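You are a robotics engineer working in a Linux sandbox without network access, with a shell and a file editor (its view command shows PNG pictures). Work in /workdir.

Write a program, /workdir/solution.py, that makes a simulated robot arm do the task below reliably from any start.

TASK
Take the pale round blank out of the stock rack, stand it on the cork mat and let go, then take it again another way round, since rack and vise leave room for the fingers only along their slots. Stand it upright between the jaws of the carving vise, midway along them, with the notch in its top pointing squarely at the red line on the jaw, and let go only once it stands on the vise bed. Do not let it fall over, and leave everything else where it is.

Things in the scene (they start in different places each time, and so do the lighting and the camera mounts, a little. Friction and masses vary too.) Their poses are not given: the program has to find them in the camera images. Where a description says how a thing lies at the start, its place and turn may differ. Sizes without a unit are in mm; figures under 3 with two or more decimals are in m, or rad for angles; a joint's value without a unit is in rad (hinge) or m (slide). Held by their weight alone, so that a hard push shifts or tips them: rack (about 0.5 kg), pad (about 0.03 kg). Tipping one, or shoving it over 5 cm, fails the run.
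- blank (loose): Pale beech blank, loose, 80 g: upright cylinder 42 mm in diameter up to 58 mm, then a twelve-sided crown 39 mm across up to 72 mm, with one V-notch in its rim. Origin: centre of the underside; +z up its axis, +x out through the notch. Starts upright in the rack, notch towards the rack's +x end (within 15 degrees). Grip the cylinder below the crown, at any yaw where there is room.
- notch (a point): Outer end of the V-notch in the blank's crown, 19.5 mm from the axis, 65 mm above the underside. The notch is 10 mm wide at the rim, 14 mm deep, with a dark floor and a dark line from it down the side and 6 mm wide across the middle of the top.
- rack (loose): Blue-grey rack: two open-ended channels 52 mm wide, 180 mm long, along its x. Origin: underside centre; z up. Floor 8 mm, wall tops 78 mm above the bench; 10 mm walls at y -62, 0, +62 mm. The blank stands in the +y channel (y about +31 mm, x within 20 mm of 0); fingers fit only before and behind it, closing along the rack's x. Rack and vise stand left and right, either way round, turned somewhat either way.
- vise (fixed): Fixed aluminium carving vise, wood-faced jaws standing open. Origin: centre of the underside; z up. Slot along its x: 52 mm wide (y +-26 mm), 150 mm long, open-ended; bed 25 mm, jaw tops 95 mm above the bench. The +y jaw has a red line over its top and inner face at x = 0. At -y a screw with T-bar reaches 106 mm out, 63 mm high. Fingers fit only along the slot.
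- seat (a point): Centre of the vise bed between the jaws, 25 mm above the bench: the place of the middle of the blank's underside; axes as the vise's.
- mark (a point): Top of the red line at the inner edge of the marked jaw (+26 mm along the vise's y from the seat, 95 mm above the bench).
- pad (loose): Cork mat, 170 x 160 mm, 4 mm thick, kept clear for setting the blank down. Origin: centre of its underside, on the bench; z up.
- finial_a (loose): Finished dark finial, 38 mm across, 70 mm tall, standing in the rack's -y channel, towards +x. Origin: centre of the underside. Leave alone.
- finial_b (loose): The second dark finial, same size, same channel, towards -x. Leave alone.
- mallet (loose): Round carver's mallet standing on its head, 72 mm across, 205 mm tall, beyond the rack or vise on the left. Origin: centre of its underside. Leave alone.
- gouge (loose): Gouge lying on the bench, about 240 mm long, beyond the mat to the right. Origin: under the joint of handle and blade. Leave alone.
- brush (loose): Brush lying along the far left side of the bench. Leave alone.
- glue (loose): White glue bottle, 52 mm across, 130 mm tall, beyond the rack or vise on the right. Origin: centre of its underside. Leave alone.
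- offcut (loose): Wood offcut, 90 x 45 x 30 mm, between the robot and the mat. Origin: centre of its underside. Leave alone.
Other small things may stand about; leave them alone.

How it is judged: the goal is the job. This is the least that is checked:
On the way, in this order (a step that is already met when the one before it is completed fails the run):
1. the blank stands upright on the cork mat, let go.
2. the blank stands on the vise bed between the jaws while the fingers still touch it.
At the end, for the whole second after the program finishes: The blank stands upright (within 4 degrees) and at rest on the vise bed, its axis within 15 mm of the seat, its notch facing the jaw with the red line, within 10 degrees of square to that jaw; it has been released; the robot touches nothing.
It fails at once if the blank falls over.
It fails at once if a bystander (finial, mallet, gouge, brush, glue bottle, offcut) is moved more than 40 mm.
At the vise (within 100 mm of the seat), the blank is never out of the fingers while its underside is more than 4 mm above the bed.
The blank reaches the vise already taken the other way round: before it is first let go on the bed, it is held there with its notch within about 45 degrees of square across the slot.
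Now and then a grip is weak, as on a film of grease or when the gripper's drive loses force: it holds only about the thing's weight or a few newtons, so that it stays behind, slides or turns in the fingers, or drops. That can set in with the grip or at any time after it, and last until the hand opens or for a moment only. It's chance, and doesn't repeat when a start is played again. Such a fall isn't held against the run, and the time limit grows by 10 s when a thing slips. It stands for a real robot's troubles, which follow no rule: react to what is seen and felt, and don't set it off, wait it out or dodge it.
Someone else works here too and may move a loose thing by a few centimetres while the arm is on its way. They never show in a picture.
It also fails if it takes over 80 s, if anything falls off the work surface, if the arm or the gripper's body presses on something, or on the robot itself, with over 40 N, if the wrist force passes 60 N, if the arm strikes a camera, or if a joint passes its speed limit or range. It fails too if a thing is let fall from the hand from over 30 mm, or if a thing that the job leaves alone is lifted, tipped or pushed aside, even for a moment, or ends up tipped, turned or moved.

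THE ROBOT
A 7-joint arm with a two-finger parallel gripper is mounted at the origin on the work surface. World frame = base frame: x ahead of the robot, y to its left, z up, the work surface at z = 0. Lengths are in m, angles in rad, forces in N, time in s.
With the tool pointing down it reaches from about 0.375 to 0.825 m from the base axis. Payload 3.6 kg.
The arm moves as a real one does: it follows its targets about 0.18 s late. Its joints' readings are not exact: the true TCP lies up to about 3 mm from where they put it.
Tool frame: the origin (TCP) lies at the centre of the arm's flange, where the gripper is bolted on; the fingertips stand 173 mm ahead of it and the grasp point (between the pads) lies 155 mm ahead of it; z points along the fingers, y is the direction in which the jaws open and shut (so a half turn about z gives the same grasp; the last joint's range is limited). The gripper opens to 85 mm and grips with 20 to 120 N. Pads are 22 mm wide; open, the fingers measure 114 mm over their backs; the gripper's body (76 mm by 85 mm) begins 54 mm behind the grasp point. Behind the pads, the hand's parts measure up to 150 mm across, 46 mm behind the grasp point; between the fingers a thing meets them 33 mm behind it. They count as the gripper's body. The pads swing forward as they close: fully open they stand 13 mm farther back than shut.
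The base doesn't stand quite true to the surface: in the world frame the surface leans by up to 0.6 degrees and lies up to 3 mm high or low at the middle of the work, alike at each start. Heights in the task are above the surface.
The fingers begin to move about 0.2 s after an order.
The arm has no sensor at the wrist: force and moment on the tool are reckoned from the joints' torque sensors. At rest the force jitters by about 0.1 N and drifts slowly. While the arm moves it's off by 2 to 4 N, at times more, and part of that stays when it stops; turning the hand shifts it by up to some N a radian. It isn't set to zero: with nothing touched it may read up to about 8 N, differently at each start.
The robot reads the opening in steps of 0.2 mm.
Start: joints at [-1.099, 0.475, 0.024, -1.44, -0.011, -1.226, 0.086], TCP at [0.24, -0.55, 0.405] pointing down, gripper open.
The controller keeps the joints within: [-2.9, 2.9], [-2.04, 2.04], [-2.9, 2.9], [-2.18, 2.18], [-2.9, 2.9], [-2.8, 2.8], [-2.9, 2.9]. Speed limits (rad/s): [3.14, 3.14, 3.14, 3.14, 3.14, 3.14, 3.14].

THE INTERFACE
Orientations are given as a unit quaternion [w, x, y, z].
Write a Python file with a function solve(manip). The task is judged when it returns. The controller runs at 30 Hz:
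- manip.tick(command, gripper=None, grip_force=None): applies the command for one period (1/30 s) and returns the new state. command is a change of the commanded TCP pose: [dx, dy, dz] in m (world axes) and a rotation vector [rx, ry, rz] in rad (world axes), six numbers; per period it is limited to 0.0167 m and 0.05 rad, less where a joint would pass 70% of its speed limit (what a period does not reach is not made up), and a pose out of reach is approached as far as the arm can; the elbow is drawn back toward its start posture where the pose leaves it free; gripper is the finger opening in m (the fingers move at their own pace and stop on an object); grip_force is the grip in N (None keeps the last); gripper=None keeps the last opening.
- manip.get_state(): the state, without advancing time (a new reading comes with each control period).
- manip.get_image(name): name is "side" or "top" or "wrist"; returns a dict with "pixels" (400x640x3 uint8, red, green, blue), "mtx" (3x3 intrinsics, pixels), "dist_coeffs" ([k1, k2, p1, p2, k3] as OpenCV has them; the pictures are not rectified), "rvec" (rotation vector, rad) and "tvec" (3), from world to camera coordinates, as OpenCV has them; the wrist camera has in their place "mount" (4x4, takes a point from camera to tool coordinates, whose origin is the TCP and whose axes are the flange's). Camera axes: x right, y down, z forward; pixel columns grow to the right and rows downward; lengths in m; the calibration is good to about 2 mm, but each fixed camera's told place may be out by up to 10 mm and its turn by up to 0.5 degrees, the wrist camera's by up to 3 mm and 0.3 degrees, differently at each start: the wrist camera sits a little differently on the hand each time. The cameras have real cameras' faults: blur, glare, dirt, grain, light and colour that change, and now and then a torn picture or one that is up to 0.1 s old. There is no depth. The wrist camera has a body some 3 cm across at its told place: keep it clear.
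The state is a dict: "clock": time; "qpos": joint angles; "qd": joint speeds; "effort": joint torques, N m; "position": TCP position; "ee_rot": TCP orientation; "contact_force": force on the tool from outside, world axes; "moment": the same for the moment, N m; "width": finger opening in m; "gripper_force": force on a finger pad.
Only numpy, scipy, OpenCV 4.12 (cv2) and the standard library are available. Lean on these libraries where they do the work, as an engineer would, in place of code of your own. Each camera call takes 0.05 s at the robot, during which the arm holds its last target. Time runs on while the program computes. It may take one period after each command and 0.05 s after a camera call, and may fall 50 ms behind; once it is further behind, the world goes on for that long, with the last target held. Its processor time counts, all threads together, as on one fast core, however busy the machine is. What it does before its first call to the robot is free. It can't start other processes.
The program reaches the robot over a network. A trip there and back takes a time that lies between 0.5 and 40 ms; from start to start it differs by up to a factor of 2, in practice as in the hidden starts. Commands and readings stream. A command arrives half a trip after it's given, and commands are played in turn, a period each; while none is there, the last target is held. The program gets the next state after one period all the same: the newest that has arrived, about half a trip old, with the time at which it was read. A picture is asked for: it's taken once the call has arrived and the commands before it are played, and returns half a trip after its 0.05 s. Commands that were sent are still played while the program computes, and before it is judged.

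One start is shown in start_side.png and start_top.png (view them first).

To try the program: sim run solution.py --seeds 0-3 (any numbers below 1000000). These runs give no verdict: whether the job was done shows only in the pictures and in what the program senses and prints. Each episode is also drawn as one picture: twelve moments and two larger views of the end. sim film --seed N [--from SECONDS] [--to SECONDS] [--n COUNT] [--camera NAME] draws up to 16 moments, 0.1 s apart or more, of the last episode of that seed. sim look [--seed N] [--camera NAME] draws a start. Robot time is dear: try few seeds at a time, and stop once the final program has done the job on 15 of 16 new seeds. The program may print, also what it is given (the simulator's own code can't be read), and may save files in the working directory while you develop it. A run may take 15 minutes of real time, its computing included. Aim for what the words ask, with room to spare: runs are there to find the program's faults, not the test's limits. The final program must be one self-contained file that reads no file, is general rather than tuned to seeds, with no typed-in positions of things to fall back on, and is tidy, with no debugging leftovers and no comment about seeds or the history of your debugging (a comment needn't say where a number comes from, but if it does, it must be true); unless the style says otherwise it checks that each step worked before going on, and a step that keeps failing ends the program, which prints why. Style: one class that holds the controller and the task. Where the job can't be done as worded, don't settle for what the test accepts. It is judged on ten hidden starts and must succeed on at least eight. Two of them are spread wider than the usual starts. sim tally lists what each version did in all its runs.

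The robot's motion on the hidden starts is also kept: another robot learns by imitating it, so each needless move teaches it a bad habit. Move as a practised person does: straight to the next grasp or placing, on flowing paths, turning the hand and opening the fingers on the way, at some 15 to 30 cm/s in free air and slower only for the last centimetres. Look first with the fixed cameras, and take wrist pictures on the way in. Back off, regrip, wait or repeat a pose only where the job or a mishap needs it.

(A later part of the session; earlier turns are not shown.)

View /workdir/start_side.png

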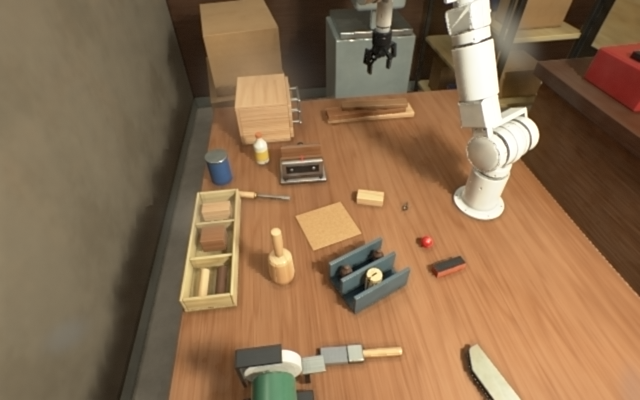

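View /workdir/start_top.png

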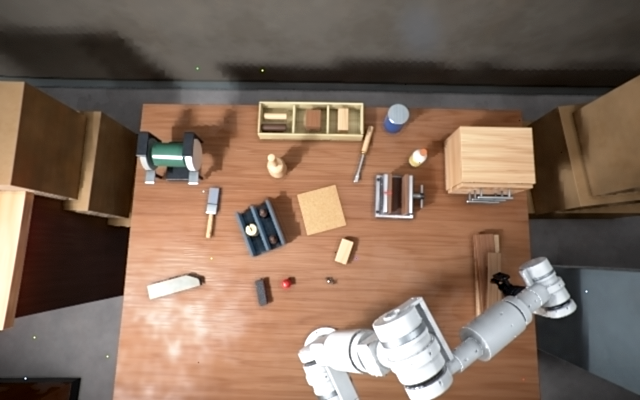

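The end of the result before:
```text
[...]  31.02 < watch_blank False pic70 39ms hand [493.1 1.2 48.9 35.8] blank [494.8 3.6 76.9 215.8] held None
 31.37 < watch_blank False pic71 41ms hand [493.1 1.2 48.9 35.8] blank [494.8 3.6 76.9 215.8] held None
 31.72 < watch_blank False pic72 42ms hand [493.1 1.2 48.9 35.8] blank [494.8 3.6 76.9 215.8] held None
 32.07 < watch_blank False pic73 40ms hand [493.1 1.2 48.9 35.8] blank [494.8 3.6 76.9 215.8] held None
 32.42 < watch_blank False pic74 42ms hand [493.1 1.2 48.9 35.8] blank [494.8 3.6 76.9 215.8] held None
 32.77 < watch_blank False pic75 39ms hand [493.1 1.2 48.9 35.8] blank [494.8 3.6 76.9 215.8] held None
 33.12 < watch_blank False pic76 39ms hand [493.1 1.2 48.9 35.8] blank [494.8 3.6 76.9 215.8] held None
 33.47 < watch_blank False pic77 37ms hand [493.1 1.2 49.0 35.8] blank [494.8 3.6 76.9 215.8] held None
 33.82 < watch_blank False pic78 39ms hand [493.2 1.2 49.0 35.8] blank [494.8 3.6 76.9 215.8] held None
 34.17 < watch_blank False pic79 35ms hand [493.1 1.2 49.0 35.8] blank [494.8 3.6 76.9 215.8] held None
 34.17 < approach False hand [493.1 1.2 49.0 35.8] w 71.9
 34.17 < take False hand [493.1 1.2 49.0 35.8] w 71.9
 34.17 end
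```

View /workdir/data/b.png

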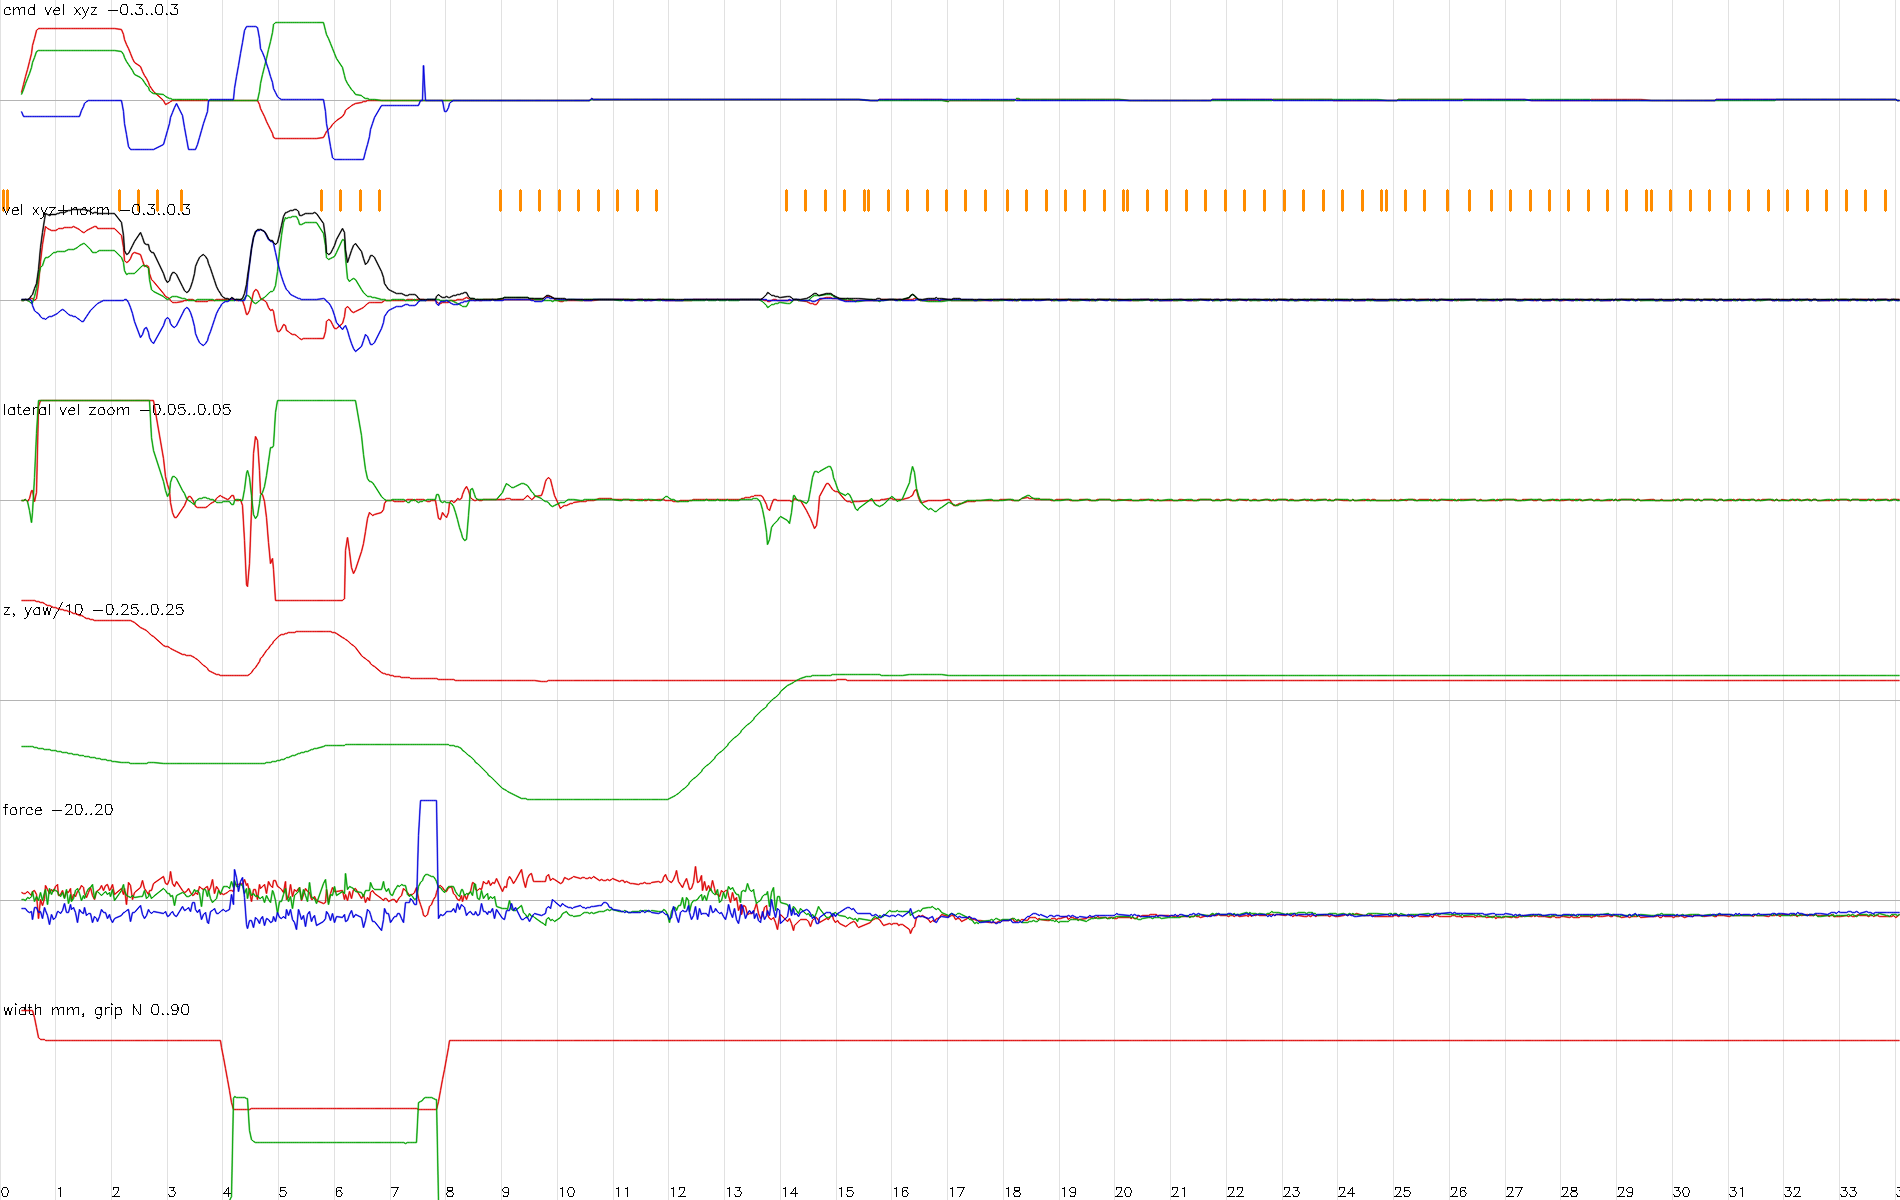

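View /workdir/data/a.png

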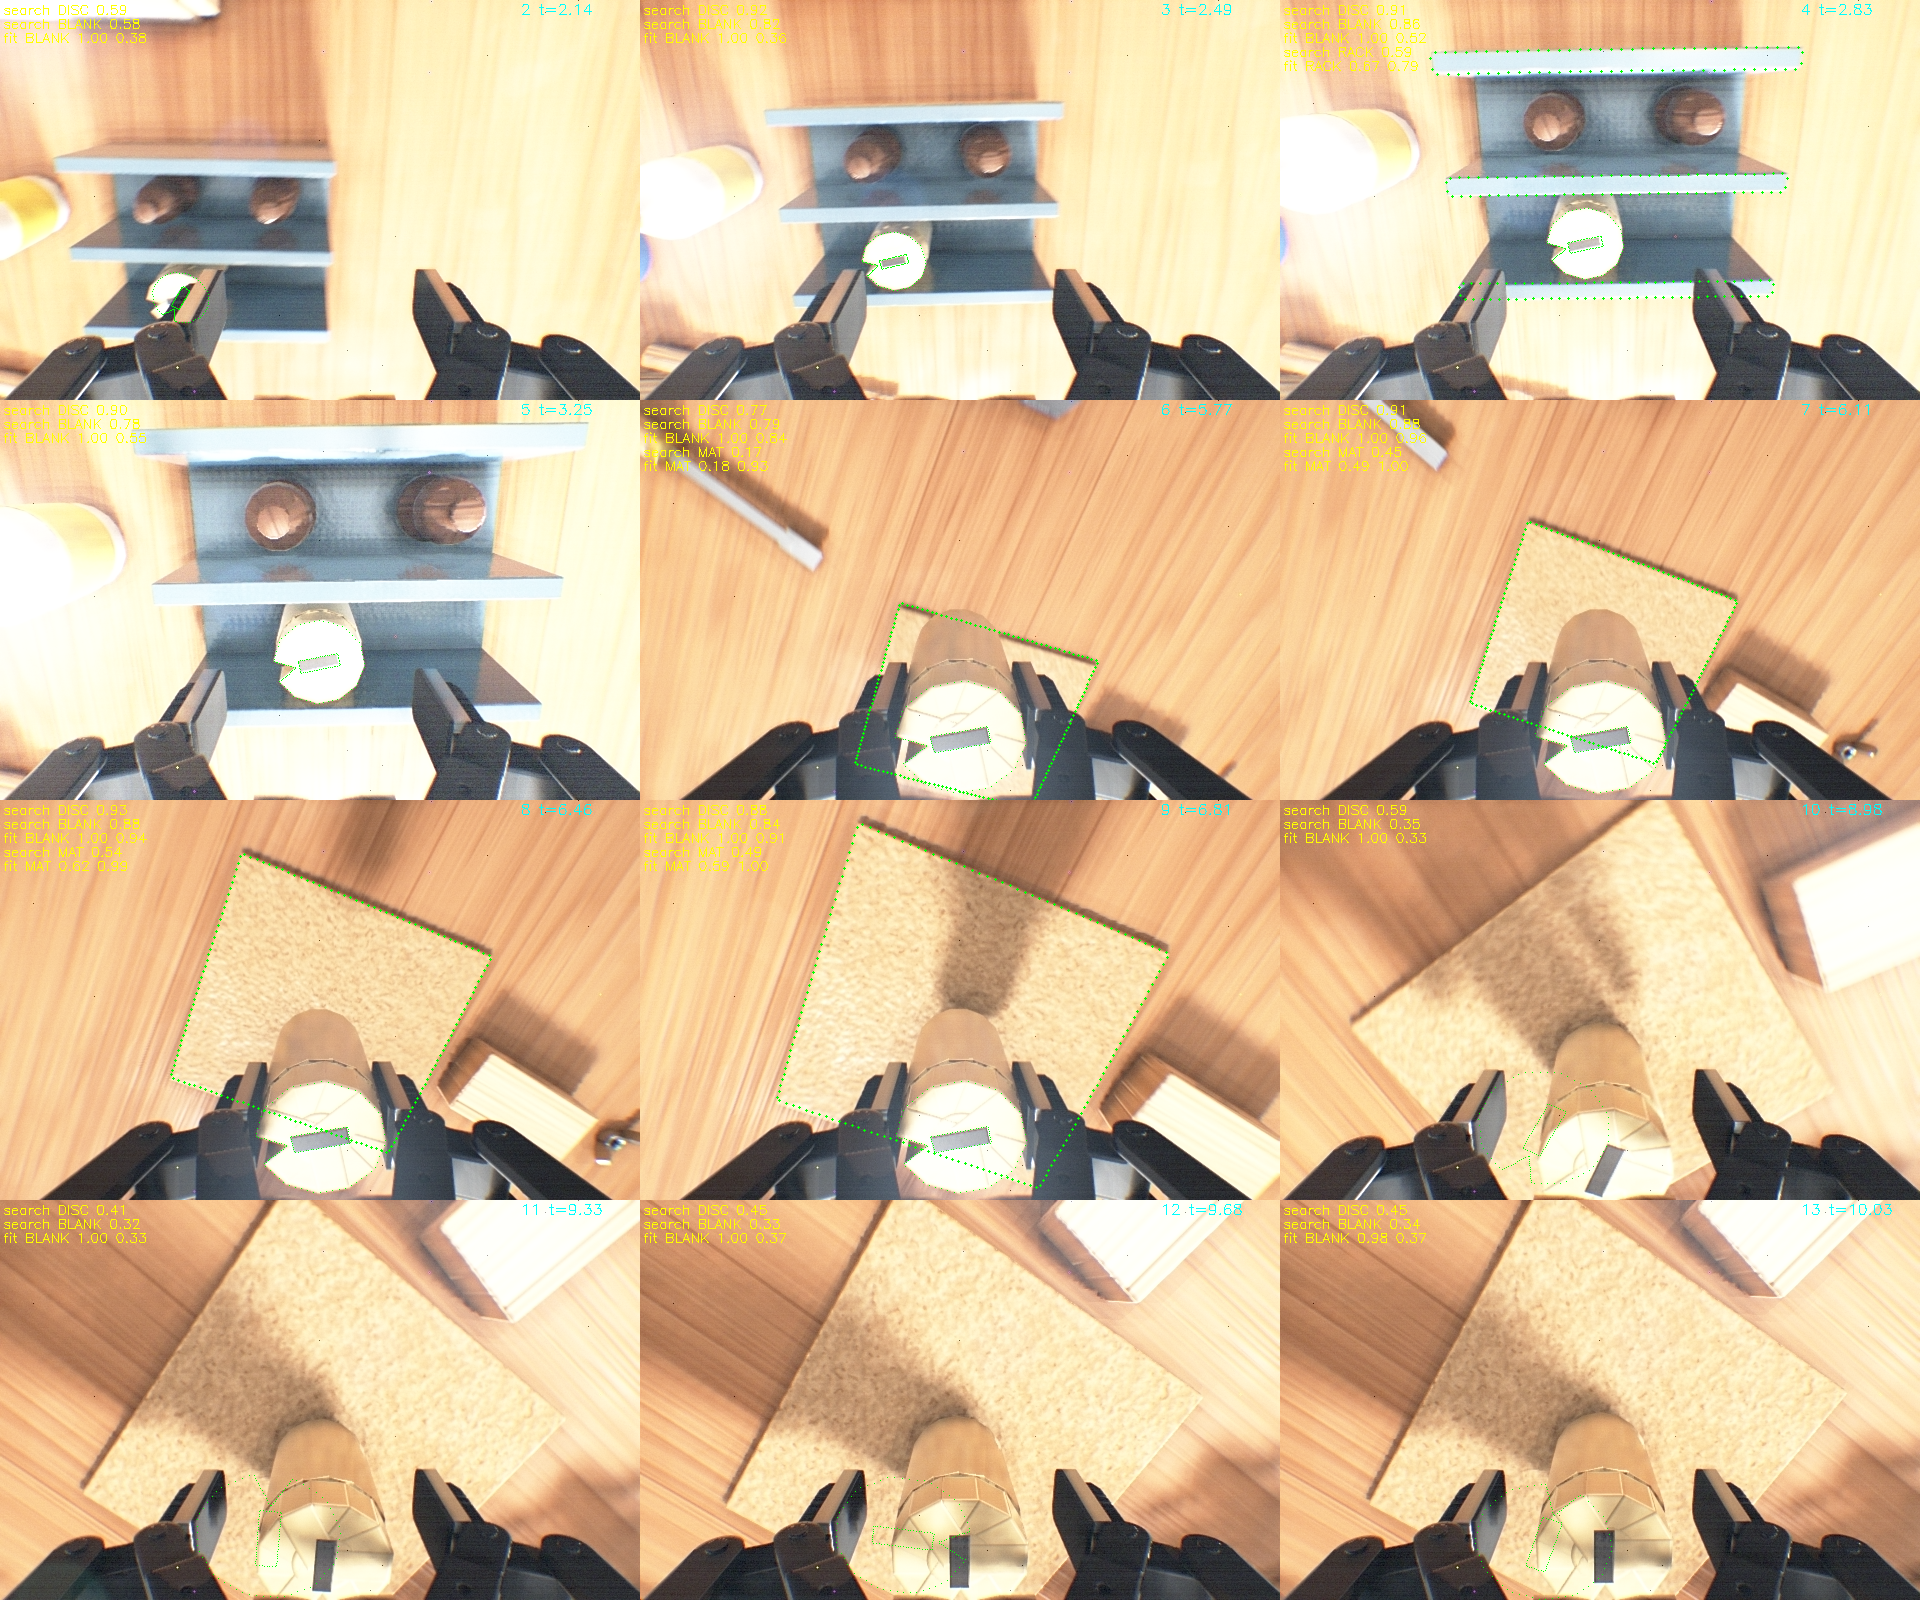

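```bash
cd /workdir; cat > dev/tr.py <<'E'
import sys,pickle,numpy as np
sys.path.insert(0,'/workdir'); import solution as S
np.set_printoptions(precision=1,suppress=True,linewidth=170)
L=pickle.load(open(f'/workdir/data/run{sys.argv[1]}.pkl','rb')); a,b=map(float,sys.argv[2:4])
for u,g,s,C in L['ticks'][::int(sys.argv[4]) if len(sys.argv)>4 else 1]:
    H=S.hand_pose(S.tool_frame(s))
    if a<s['clock']<b: print('%.2f'%s['clock'],C*[1e3,1e3,1e3,57.3],H*[1e3,1e3,1e3,57.3],s['contact_force'],g,'w %.1f g %.1f'%(s['width']*1e3,s['gripper_force']))
E
python3 dev/tr.py 0 4.1 4.7;  python3 dev/tr.py 0 6.8 8; for s in 2 3 4; do python3 dev/show.py $s | head -42; done; python3 dev/plot.py 4;  python3 dev/show.py 4 all
```

View /workdir/data/a.png

View /workdir/data/b.png

```text
4.12 [ 631.6 -276.4   61.   -90. ] [ 631.3 -276.5   61.2  -90.4] [ 1.8  2.3 -2. ] 0.0 w 49.1 g 0.0
4.15 [ 631.6 -276.4   61.   -90. ] [ 631.4 -276.5   61.1  -90.4] [1.9 3.6 1.1] 0.0 w 44.0 g 1.5
4.18 [ 631.6 -276.4   61.   -90. ] [ 631.5 -276.7   61.5  -90.4] [ 1.6  2.4 -0.9] 0.0 w 40.6 g 45.5
4.22 [ 631.6 -276.4   61.   -90. ] [ 631.5 -276.7   61.4  -90.4] [3.4 4.  6.2] 0.0 w 40.6 g 46.5
4.25 [ 631.6 -276.4   62.1  -90. ] [ 631.5 -276.7   61.4  -90.4] [3.1 2.7 4.5] 0.0 w 40.6 g 45.9
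4.28 [ 631.6 -276.4   64.4  -90. ] [ 631.5 -276.7   61.4  -90.4] [3.1 2.8 1.8] 0.0 w 40.6 g 46.2
4.32 [ 631.6 -276.4   67.9  -90. ] [ 631.5 -276.7   61.4  -90.4] [3.3 3.1 3.7] 0.0 w 40.6 g 46.2
4.35 [ 631.6 -276.4   72.5  -90. ] [ 631.5 -276.7   61.4  -90.4] [3.  2.9 4.5] 0.0 w 40.6 g 46.2
4.38 [ 631.6 -276.4   78.3  -90. ] [ 631.3 -276.7   61.2  -90.4] [4.  1.3 0.6] 0.0 w 40.6 g 46.1
4.42 [ 631.6 -276.4   85.2  -90. ] [ 630.1 -276.3   61.4  -90.4] [ 3.   2.3 -4.9] 0.0 w 40.6 g 45.9
4.45 [ 631.6 -276.4   92.6  -90. ] [ 628.5 -275.8   62.3  -90.4] [ 3.3  0.4 -5.8] 0.0 w 40.6 g 45.7
4.48 [ 631.6 -276.4   99.9  -90. ] [ 627.2 -275.4   64.9  -90.4] [ 1.7  2.2 -4. ] 0.0 w 40.9 g 31.5
4.52 [ 631.6 -276.4  107.2  -90. ] [ 626.4 -275.1   69.3  -90.4] [-0.4  1.  -4.2] 0.0 w 41.1 g 27.4
4.55 [ 631.6 -276.4  114.6  -90. ] [ 626.9 -275.2   75.1  -90.4] [ 2.1  1.4 -5.5] 0.0 w 41.1 g 26.2
4.58 [ 631.6 -276.4  121.9  -90. ] [ 627.9 -275.5   81.8  -90.4] [ 2.2  0.6 -3.6] 0.0 w 41.1 g 25.9
4.62 [ 631.6 -276.4  129.2  -90. ] [ 629.1 -275.9   88.7  -90.4] [ 0.1  1.  -3.9] 0.0 w 41.1 g 25.8
4.65 [ 631.6 -276.4  136.5  -90. ] [ 629.9 -276.1   95.6  -90.4] [ 3.1  0.3 -4.8] 0.0 w 41.1 g 25.7
4.68 [ 631.2 -275.5  142.7  -89.6] [ 630.  -276.   102.6  -90.3] [ 2.3  0.2 -3.9] 0.0 w 41.1 g 25.7
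6.84 [493.1   1.2  60.4 -64.1] [493.4   1.   69.6 -64.4] [ 0.3  2.1 -6. ] 0.0 w 41.1 g 25.8
6.88 [493.1   1.2  59.9 -64.1] [493.2   1.1  67.1 -64.4] [-0.1  3.6 -3.9] 0.0 w 41.1 g 25.8
6.91 [493.1   1.2  59.3 -64.1] [493.1   1.1  65.2 -64.4] [ 0.3  2.5 -1.8] 0.0 w 41.1 g 25.8
6.94 [493.1   1.2  58.8 -64.1] [493.    1.1  63.7 -64.4] [ 0.2  1.6 -2.6] 0.0 w 41.1 g 25.7
6.97 [493.1   1.2  58.3 -64.1] [493.    1.1  62.6 -64.4] [-0.4  2.2 -2.7] 0.0 w 41.1 g 25.7
7.01 [493.1   1.2  57.7 -64.1] [493.    1.1  61.6 -64.4] [-0.1  1.1 -4.5] 0.0 w 41.1 g 25.7
7.04 [493.1   1.2  57.2 -64.1] [493.    1.1  60.7 -64.4] [ 0.1  0.9 -4. ] 0.0 w 41.1 g 25.7
7.08 [493.1   1.2  56.7 -64.1] [493.    1.1  60.  -64.4] [ 0.1  1.9 -3.4] 0.0 w 41.1 g 25.7
7.11 [493.1   1.2  56.1 -64.1] [493.    1.1  59.3 -64.4] [-0.6  2.5 -3.2] 0.0 w 41.1 g 25.7
7.14 [493.1   1.2  55.6 -64.1] [493.    1.1  58.6 -64.4] [-0.1  3.  -2.6] 0.0 w 41.1 g 25.7
7.17 [493.1   1.2  55.1 -64.1] [492.9   1.1  58.  -64.4] [ 0.5  2.7 -2.7] 0.0 w 41.1 g 25.7
7.21 [493.1   1.2  54.5 -64.1] [492.9   1.1  57.4 -64.4] [ 0.9  3.1 -3.7] 0.0 w 41.1 g 25.7
7.24 [493.1   1.2  54.  -64.1] [492.9   1.1  56.8 -64.4] [ 2.3  2.9 -4.5] 0.0 w 41.1 g 25.7
7.28 [493.1   1.2  53.5 -64.1] [492.9   1.1  56.2 -64.4] [ 2.   3.  -0.5] 0.0 w 41.1 g 25.4
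7.31 [493.1   1.2  52.9 -64.1] [492.9   1.1  55.8 -64.4] [ 1.5  1.2 -0.5] 0.0 w 41.1 g 25.8
7.34 [493.1   1.2  52.4 -64.1] [492.9   1.   55.3 -64.4] [ 0.8  0.8 -0.5] 0.0 w 41.1 g 25.8
7.38 [493.1   1.2  51.9 -64.1] [492.9   1.   54.7 -64.4] [1.1 1.2 0.3] 0.0 w 41.3 g 25.8
7.41 [493.1   1.2  51.3 -64.1] [492.9   1.   54.2 -64.4] [ 1.2  0.8 -0.1] 0.0 w 41.3 g 25.8
7.44 [493.1   1.2  50.8 -64.1] [492.9   1.   53.6 -64.4] [ 1.4  0.  -0.8] 0.0 w 41.3 g 25.8
7.47 [493.1   1.2  50.3 -64.1] [492.9   1.   53.  -64.4] [ 2.5  0.4 -0.8] 0.0 w 41.3 g 25.8
7.51 [493.1   1.2  49.7 -64.1] [492.9   0.9  52.8 -64.4] [ 0.3  2.8 12.9] 0.0 w 40.9 g 43.7
7.54 [493.1   1.2  49.2 -64.1] [492.9   0.9  52.7 -64.4] [-0.9  3.5 21.1] 0.0 w 40.9 g 44.4
7.58 [493.1   1.2  49.2 -64.1] [492.9   0.9  52.6 -64.4] [-2.1  4.  27.2] 0.0 w 40.9 g 45.0
7.61 [493.1   1.2  49.2 -64.1] [492.9   0.9  52.6 -64.4] [-3.   4.5 33.1] 0.0 w 40.9 g 45.6
7.64 [493.1   1.2  52.6 -64.1] [492.9   0.9  52.5 -64.4] [-3.4  5.1 37. ] 0.072 w 40.9 g 46.0
7.67 [493.1   1.2  52.6 -64.1] [492.9   0.9  52.5 -64.4] [-3.   5.1 36.8] 0.072 w 40.9 g 46.2
7.71 [493.1   1.2  52.6 -64.1] [492.9   0.9  52.5 -64.4] [-1.4  4.8 33.9] 0.072 w 40.9 g 46.1
7.74 [493.1   1.2  52.6 -64.1] [492.9   0.9  52.6 -64.4] [-0.8  4.7 30.4] 0.072 w 40.9 g 46.0
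7.78 [493.1   1.2  52.6 -64.1] [492.9   0.9  52.6 -64.4] [ 0.1  4.6 26.8] 0.072 w 40.9 g 45.6
7.81 [493.1   1.2  52.6 -64.1] [492.8   0.9  52.6 -64.4] [ 0.8  4.  23.5] 0.072 w 40.9 g 45.3
7.84 [493.1   1.2  52.6 -64.1] [492.8   0.9  52.7 -64.4] [ 1.5  3.8 20.7] 0.072 w 40.9 g 45.0
7.88 [493.1   1.2  52.6 -64.1] [492.6   1.1  52.  -64.4] [ 2.8  2.5 -3.7] 0.072 w 44.5 g 0.0
7.91 [493.1   1.2  52.6 -64.1] [492.2   1.1  51.7 -64.4] [ 2.9  2.5 -2.9] 0.072 w 49.1 g 0.0
7.94 [493.1   1.2  52.6 -64.1] [492.    1.   51.6 -64.4] [ 2.4  2.  -3.2] 0.072 w 54.1 g 0.0
7.97 [493.1   1.2  52.6 -64.1] [491.8   1.   51.4 -64.4] [ 2.   1.5 -2.9] 0.072 w 58.9 g 0.0
  0.35 < survey None pic1 191ms hand [244.2 -548.6 249.3 -66.1] blank [523.7 195.7 80.0 -5.0] held None rack [472.4 160.1 78.0 -5.0] vise [568.0 -306.0 95.0 12.0] mat [502.0 -68.0 4.0 0.0]
  0.35 > take
  3.42 < watch_blank False pic2 59ms hand [485.4 98.8 197.2 -95.5] blank [511.7 188.5 81.2 -103.2] held None rack [461.2 161.8 78.0 -5.0]
  3.76 < watch_blank True pic3 38ms hand [504.9 151.7 180.1 -95.9] blank [511.8 189.2 84.5 -100.9] held None rack [460.5 163.7 77.6 -5.7]
  4.11 < watch_blank True pic4 19ms hand [511.9 186.3 141.0 -95.2] blank [512.1 189.9 79.6 -102.2] held None rack [460.5 163.7 77.6 -5.7]
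  4.46 < watch_blank True pic5 15ms hand [511.9 189.1 100.0 -95.4] blank [512.5 189.2 80.1 -102.4] held None rack [460.5 163.7 77.6 -5.7]
  4.72 < approach True hand [511.8 189.0 72.4 -95.4] w 71.9
  5.19 < close True hand [511.4 187.9 56.1 -95.4] w 40.8
  5.19 < take True hand [511.4 187.9 56.1 -95.4] w 40.8
  5.19 > stand_on_mat
  6.97 < watch_mat True pic6 36ms hand [503.7 -52.4 134.3 -11.8] blank [512.5 189.2 80.1 -102.4] held [-1.3 -0.1 16.8 -6.4] mat [504.7 -76.4 4.0 0.1]
  7.31 < watch_mat True pic7 32ms hand [505.5 -72.1 88.2 3.6] blank [512.5 189.2 80.1 -102.4] held [-1.3 -0.1 16.8 -6.4] mat [504.0 -77.5 4.0 0.0]
  7.38 < approach True hand [505.6 -74.1 80.8 4.9] w 40.4
  8.04 < touch_down True hand [504.0 -75.8 59.4 6.9] w 40.6
  8.38 < release None hand [504.2 -75.4 58.5 6.9] w 50.0
  8.38 < stand_on_mat None hand [504.2 -75.4 58.5 6.9] w 50.0
  8.38 > take
  8.45 < watch_blank False pic8 14ms hand [504.5 -75.3 58.4 6.9] blank [502.7 -76.1 76.2 0.5] held None
  8.80 < watch_blank False pic9 38ms hand [505.0 -75.8 52.5 2.8] blank [502.7 -76.1 76.2 0.5] held None
  9.15 < watch_blank False pic10 39ms hand [505.5 -75.1 50.9 0.3] blank [502.7 -76.1 76.2 0.5] held None
  9.49 < watch_blank False pic11 38ms hand [505.6 -75.6 50.9 0.2] blank [502.7 -76.1 76.2 0.5] held None
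  9.83 < watch_blank False pic12 39ms hand [505.8 -75.7 50.9 0.2] blank [502.7 -76.1 76.2 0.5] held None
 10.18 < watch_blank False pic13 37ms hand [505.6 -75.7 50.9 0.2] blank [502.7 -76.1 76.2 0.5] held None
 10.53 < watch_blank False pic14 40ms hand [505.7 -75.6 51.2 0.5] blank [502.7 -76.1 76.2 0.5] held None
 10.88 < watch_blank False pic15 41ms hand [505.7 -75.6 51.2 0.5] blank [502.7 -76.1 76.2 0.5] held None
 11.22 < watch_blank False pic16 40ms hand [505.7 -75.6 51.2 0.5] blank [502.7 -76.1 76.2 0.5] held None
 11.56 < watch_blank False pic17 40ms hand [505.8 -75.6 51.2 0.5] blank [502.7 -76.1 76.2 0.5] held None
 11.91 < watch_blank False pic18 41ms hand [505.9 -75.6 51.2 0.5] blank [502.7 -76.1 76.2 0.5] held None
 12.26 < watch_blank False pic19 39ms hand [505.9 -75.6 51.2 0.5] blank [502.7 -76.1 76.2 0.5] held None
 12.60 < watch_blank False pic20 40ms hand [505.9 -75.6 51.2 0.5] blank [502.7 -76.1 76.2 0.5] held None
 12.94 < watch_blank False pic21 42ms hand [505.9 -75.6 51.2 0.5] blank [502.7 -76.1 76.2 0.5] held None
 12.94 < approach False hand [505.9 -75.6 51.2 0.5] w 71.9
 12.94 < take False hand [505.9 -75.6 51.2 0.5] w 71.9
 12.94 > take
 13.02 < watch_blank False pic22 40ms hand [505.9 -75.6 51.2 0.5] blank [502.7 -76.1 76.2 0.5] held None
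 13.37 < watch_blank False pic23 40ms hand [505.9 -75.6 51.2 0.5] blank [502.7 -76.1 76.2 0.5] held None
 13.71 < watch_blank False pic24 38ms hand [505.9 -75.6 51.2 0.5] blank [502.7 -76.1 76.2 0.5] held None
 14.05 < watch_blank False pic25 36ms hand [505.9 -75.6 51.2 0.5] blank [502.7 -76.1 76.2 0.5] held None
 14.39 < watch_blank False pic26 37ms hand [505.9 -75.6 51.2 0.5] blank [502.7 -76.1 76.2 0.5] held None
 14.74 < watch_blank False pic27 38ms hand [505.9 -75.6 51.2 0.5] blank [502.7 -76.1 76.2 0.5] held None
 15.09 < watch_blank False pic28 41ms hand [505.9 -75.6 51.2 0.5] blank [502.7 -76.1 76.2 0.5] held None
 15.43 < watch_blank False pic29 40ms hand [505.9 -75.6 51.2 0.5] blank [502.7 -76.1 76.2 0.5] held None
  0.34 < survey None pic1 190ms hand [244.2 -548.6 249.3 -66.1] blank [380.4 298.6 80.0 -20.0] held None rack [385.6 254.2 78.0 -20.0] vise [556.0 -290.0 95.0 6.0] mat [606.0 12.0 4.0 13.5]
  0.34 > take
  3.64 < watch_blank False pic2 41ms hand [390.6 193.0 197.0 -109.1] blank [380.4 298.6 80.0 -20.0] held None rack [385.6 254.2 78.0 -20.0]
  3.98 < watch_blank False pic3 37ms hand [384.4 254.7 185.9 -110.6] blank [380.4 298.6 80.0 -20.0] held None rack [385.6 254.2 78.0 -20.0]
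  4.38 < watch_blank False pic4 57ms hand [382.4 292.5 147.2 -110.3] blank [375.0 295.3 83.8 -21.2] held None rack [379.9 262.3 78.7 -19.1]
  4.71 < watch_blank True pic5 13ms hand [377.1 295.6 113.1 -110.3] blank [375.5 295.3 83.6 -21.2] held None rack [379.9 262.3 78.7 -19.1]
  5.14 < approach True hand [374.8 295.2 76.3 -110.4] w 71.9
  5.61 < close True hand [375.1 293.0 60.1 -110.6] w 40.6
  5.61 < take True hand [375.1 293.0 60.1 -110.6] w 40.6
  5.61 > stand_on_mat
  7.38 < watch_mat True pic6 32ms hand [538.3 98.4 170.0 -59.0] blank [375.5 295.3 83.6 -21.2] held [-2.8 0.4 21.7 89.3] mat [590.9 40.8 4.0 13.5]
  7.72 < watch_mat True pic7 34ms hand [577.2 51.9 152.6 -54.4] blank [375.5 295.3 83.6 -21.2] held [-2.4 0.5 22.2 89.1] mat [590.7 39.9 4.0 13.6]
  8.05 < watch_mat True pic8 34ms hand [592.7 40.3 109.3 -54.2] blank [375.5 295.3 83.6 -21.2] held [-3.4 0.4 21.0 89.4] mat [590.4 39.5 4.0 13.6]
  8.28 < approach True hand [592.9 37.8 78.8 -54.3] w 40.6
  8.75 < touch_down True hand [592.1 38.1 57.0 -54.2] w 40.6
  9.08 < release None hand [590.7 38.6 56.0 -54.3] w 51.4
  9.08 < stand_on_mat None hand [590.7 38.6 56.0 -54.3] w 51.4
  9.08 > take
 10.25 < watch_blank True pic9 18ms hand [591.0 37.6 51.8 -125.1] blank [591.4 42.1 76.9 35.7] held None
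 10.59 < watch_blank True pic10 17ms hand [590.9 39.9 51.8 -141.3] blank [591.9 42.0 76.7 35.7] held None
 10.59 < approach True hand [590.9 39.9 51.8 -141.3] w 71.9
 11.06 < close True hand [592.1 39.6 51.4 -144.5] w 40.9
 11.06 < take True hand [592.1 39.6 51.4 -144.5] w 40.9
 11.06 > stand_in_vise
 12.56 < watch_vise False pic11 27ms hand [569.1 -179.1 197.3 -91.7] blank [591.9 42.0 76.7 35.7] held [0.3 0.0 27.7 179.4] vise [556.8 -283.5 94.4 5.2]
 12.89 < watch_vise False pic12 28ms hand [560.8 -241.5 191.6 -85.0] blank [591.9 42.0 76.7 35.7] held [0.1 -0.0 27.5 179.7] vise [557.6 -291.5 93.8 5.6]
 13.23 < watch_vise False pic13 27ms hand [556.7 -280.8 173.2 -84.8] blank [591.9 42.0 76.7 35.7] held [0.2 0.0 27.6 179.9] vise [559.3 -284.7 96.3 4.9]
 13.57 < watch_vise True pic14 28ms hand [560.0 -287.0 158.3 -84.6] blank [591.9 42.0 76.7 35.7] held [0.2 -0.1 27.6 179.9] vise [559.9 -285.3 97.7 5.0]
 14.30 < approach True hand [560.0 -282.4 97.8 -84.3] w 40.9
 15.07 < touch_down True hand [559.0 -284.3 71.6 -84.5] w 40.9
 15.40 < release None hand [558.5 -284.4 70.8 -84.6] w 51.6
 16.00 < rise None hand [557.7 -285.2 129.6 -84.7] w 71.9
 16.07 < watch_blank True pic15 12ms hand [558.0 -285.1 136.6 -84.6] blank [559.0 -283.7 99.0 95.1] held None
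 16.07 < stand_in_vise True hand [558.0 -285.1 136.6 -84.6] w 71.9
 16.07 end
  0.35 < survey None pic1 189ms hand [244.2 -548.6 249.3 -66.1] blank [559.5 -306.4 80.0 -5.0] held None rack [550.6 -339.8 78.0 -5.0] vise [540.0 306.0 95.0 -24.0] mat [598.0 -20.0 4.0 0.0]
  0.35 > take
  1.83 < watch_blank False pic2 42ms hand [477.5 -368.8 198.5 -93.2] blank [559.5 -306.4 80.0 -5.0] held None rack [550.6 -339.8 78.0 -5.0]
  2.17 < watch_blank False pic3 42ms hand [522.7 -335.4 187.2 -95.8] blank [559.5 -306.4 80.0 -5.0] held None rack [550.6 -339.8 78.0 -5.0]
  2.58 < watch_blank False pic4 61ms hand [555.0 -311.8 147.1 -95.3] blank [571.4 -313.4 80.6 -7.2] held None rack [567.3 -344.4 74.5 -5.8]
  2.93 < watch_blank True pic5 18ms hand [563.2 -309.1 108.9 -95.3] blank [572.0 -314.1 80.8 -7.9] held None rack [567.3 -344.4 74.5 -5.8]
  3.43 < approach True hand [572.5 -314.0 74.9 -95.4] w 71.9
  3.90 < close True hand [571.5 -313.8 57.2 -95.4] w 40.8
  3.90 < take True hand [571.5 -313.8 57.2 -95.4] w 40.8
  3.90 > stand_on_mat
  5.38 < watch_mat True pic6 29ms hand [588.6 -127.9 169.4 -62.1] blank [572.0 -314.1 80.8 -7.9] held [-0.3 0.6 21.3 87.6] mat [598.0 -20.0 4.0 0.0]
  5.72 < watch_mat True pic7 35ms hand [593.0 -71.0 160.1 -58.0] blank [572.0 -314.1 80.8 -7.9] held [-0.4 0.5 21.2 87.6] mat [595.9 -20.1 4.0 0.3]
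  6.08 < watch_mat True pic8 32ms hand [596.0 -30.8 113.6 -57.3] blank [572.0 -314.1 80.8 -7.9] held [-0.0 0.4 21.7 87.7] mat [596.1 -27.1 4.0 0.3]
  6.42 < watch_mat True pic9 33ms hand [595.5 -21.8 71.3 -57.2] blank [572.0 -314.1 80.8 -7.9] held [-0.5 0.5 21.1 87.5] mat [596.1 -24.2 4.0 0.1]
  6.42 < approach True hand [595.5 -21.8 71.3 -57.2] w 40.8
  7.12 < touch_down True hand [595.3 -21.0 53.0 -57.3] w 40.8
  7.45 < release None hand [594.5 -20.9 52.0 -57.3] w 50.4
  7.45 < stand_on_mat None hand [594.5 -20.9 52.0 -57.3] w 50.4
  7.45 > take
  8.60 < watch_blank False pic10 17ms hand [595.0 -22.9 45.2 11.2] blank [595.4 -20.3 74.1 30.2] held None
  8.95 < watch_blank False pic11 39ms hand [594.8 -27.1 45.3 26.0] blank [593.9 -20.5 73.1 30.8] held None
  9.29 < watch_blank False pic12 17ms hand [593.8 -23.4 46.9 29.6] blank [593.9 -20.5 73.1 30.8] held None
  9.64 < watch_blank False pic13 38ms hand [594.6 -20.1 48.7 30.0] blank [593.8 -20.8 72.8 30.7] held None
  9.99 < watch_blank True pic14 16ms hand [595.6 -20.3 50.1 30.0] blank [594.2 -20.7 73.3 31.0] held None
  9.99 < approach True hand [595.6 -20.3 50.1 30.0] w 71.9
 10.46 < close True hand [595.5 -20.9 48.8 30.1] w 40.9
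 10.46 < take True hand [595.5 -20.9 48.8 30.1] w 40.9
 10.46 > stand_in_vise
 12.03 < watch_vise False pic15 26ms hand [559.0 201.0 194.5 61.6] blank [594.2 -20.7 73.3 31.0] held [-0.6 0.2 25.0 0.2] vise [535.9 299.9 88.0 -23.4]
 12.38 < watch_vise False pic16 30ms hand [544.8 262.7 185.1 65.7] blank [594.2 -20.7 73.3 31.0] held [-0.6 0.2 24.8 -0.1] vise [540.8 311.1 91.9 -23.9]
 12.73 < watch_vise True pic17 26ms hand [539.3 301.6 168.8 66.6] blank [594.2 -20.7 73.3 31.0] held [-0.7 0.2 24.8 -0.1] vise [541.4 311.7 88.0 -24.6]
 13.07 < watch_vise True pic18 28ms hand [542.3 308.1 153.6 66.2] blank [594.2 -20.7 73.3 31.0] held [-0.5 0.3 25.0 -0.0] vise [541.7 311.8 88.0 -24.5]
 13.97 < approach True hand [541.4 312.6 90.2 66.4] w 40.9
 14.38 < touch_down True hand [541.8 311.8 69.6 66.3] w 40.9
 14.71 < release None hand [540.4 311.8 67.6 66.3] w 50.6
 15.28 < rise None hand [541.9 311.7 117.7 66.3] w 71.9
 15.36 < watch_blank True pic19 15ms hand [541.9 311.8 126.3 66.3] blank [541.2 312.6 96.4 66.3] held None
 15.36 < stand_in_vise True hand [541.9 311.8 126.3 66.3] w 71.9
 15.36 end
```

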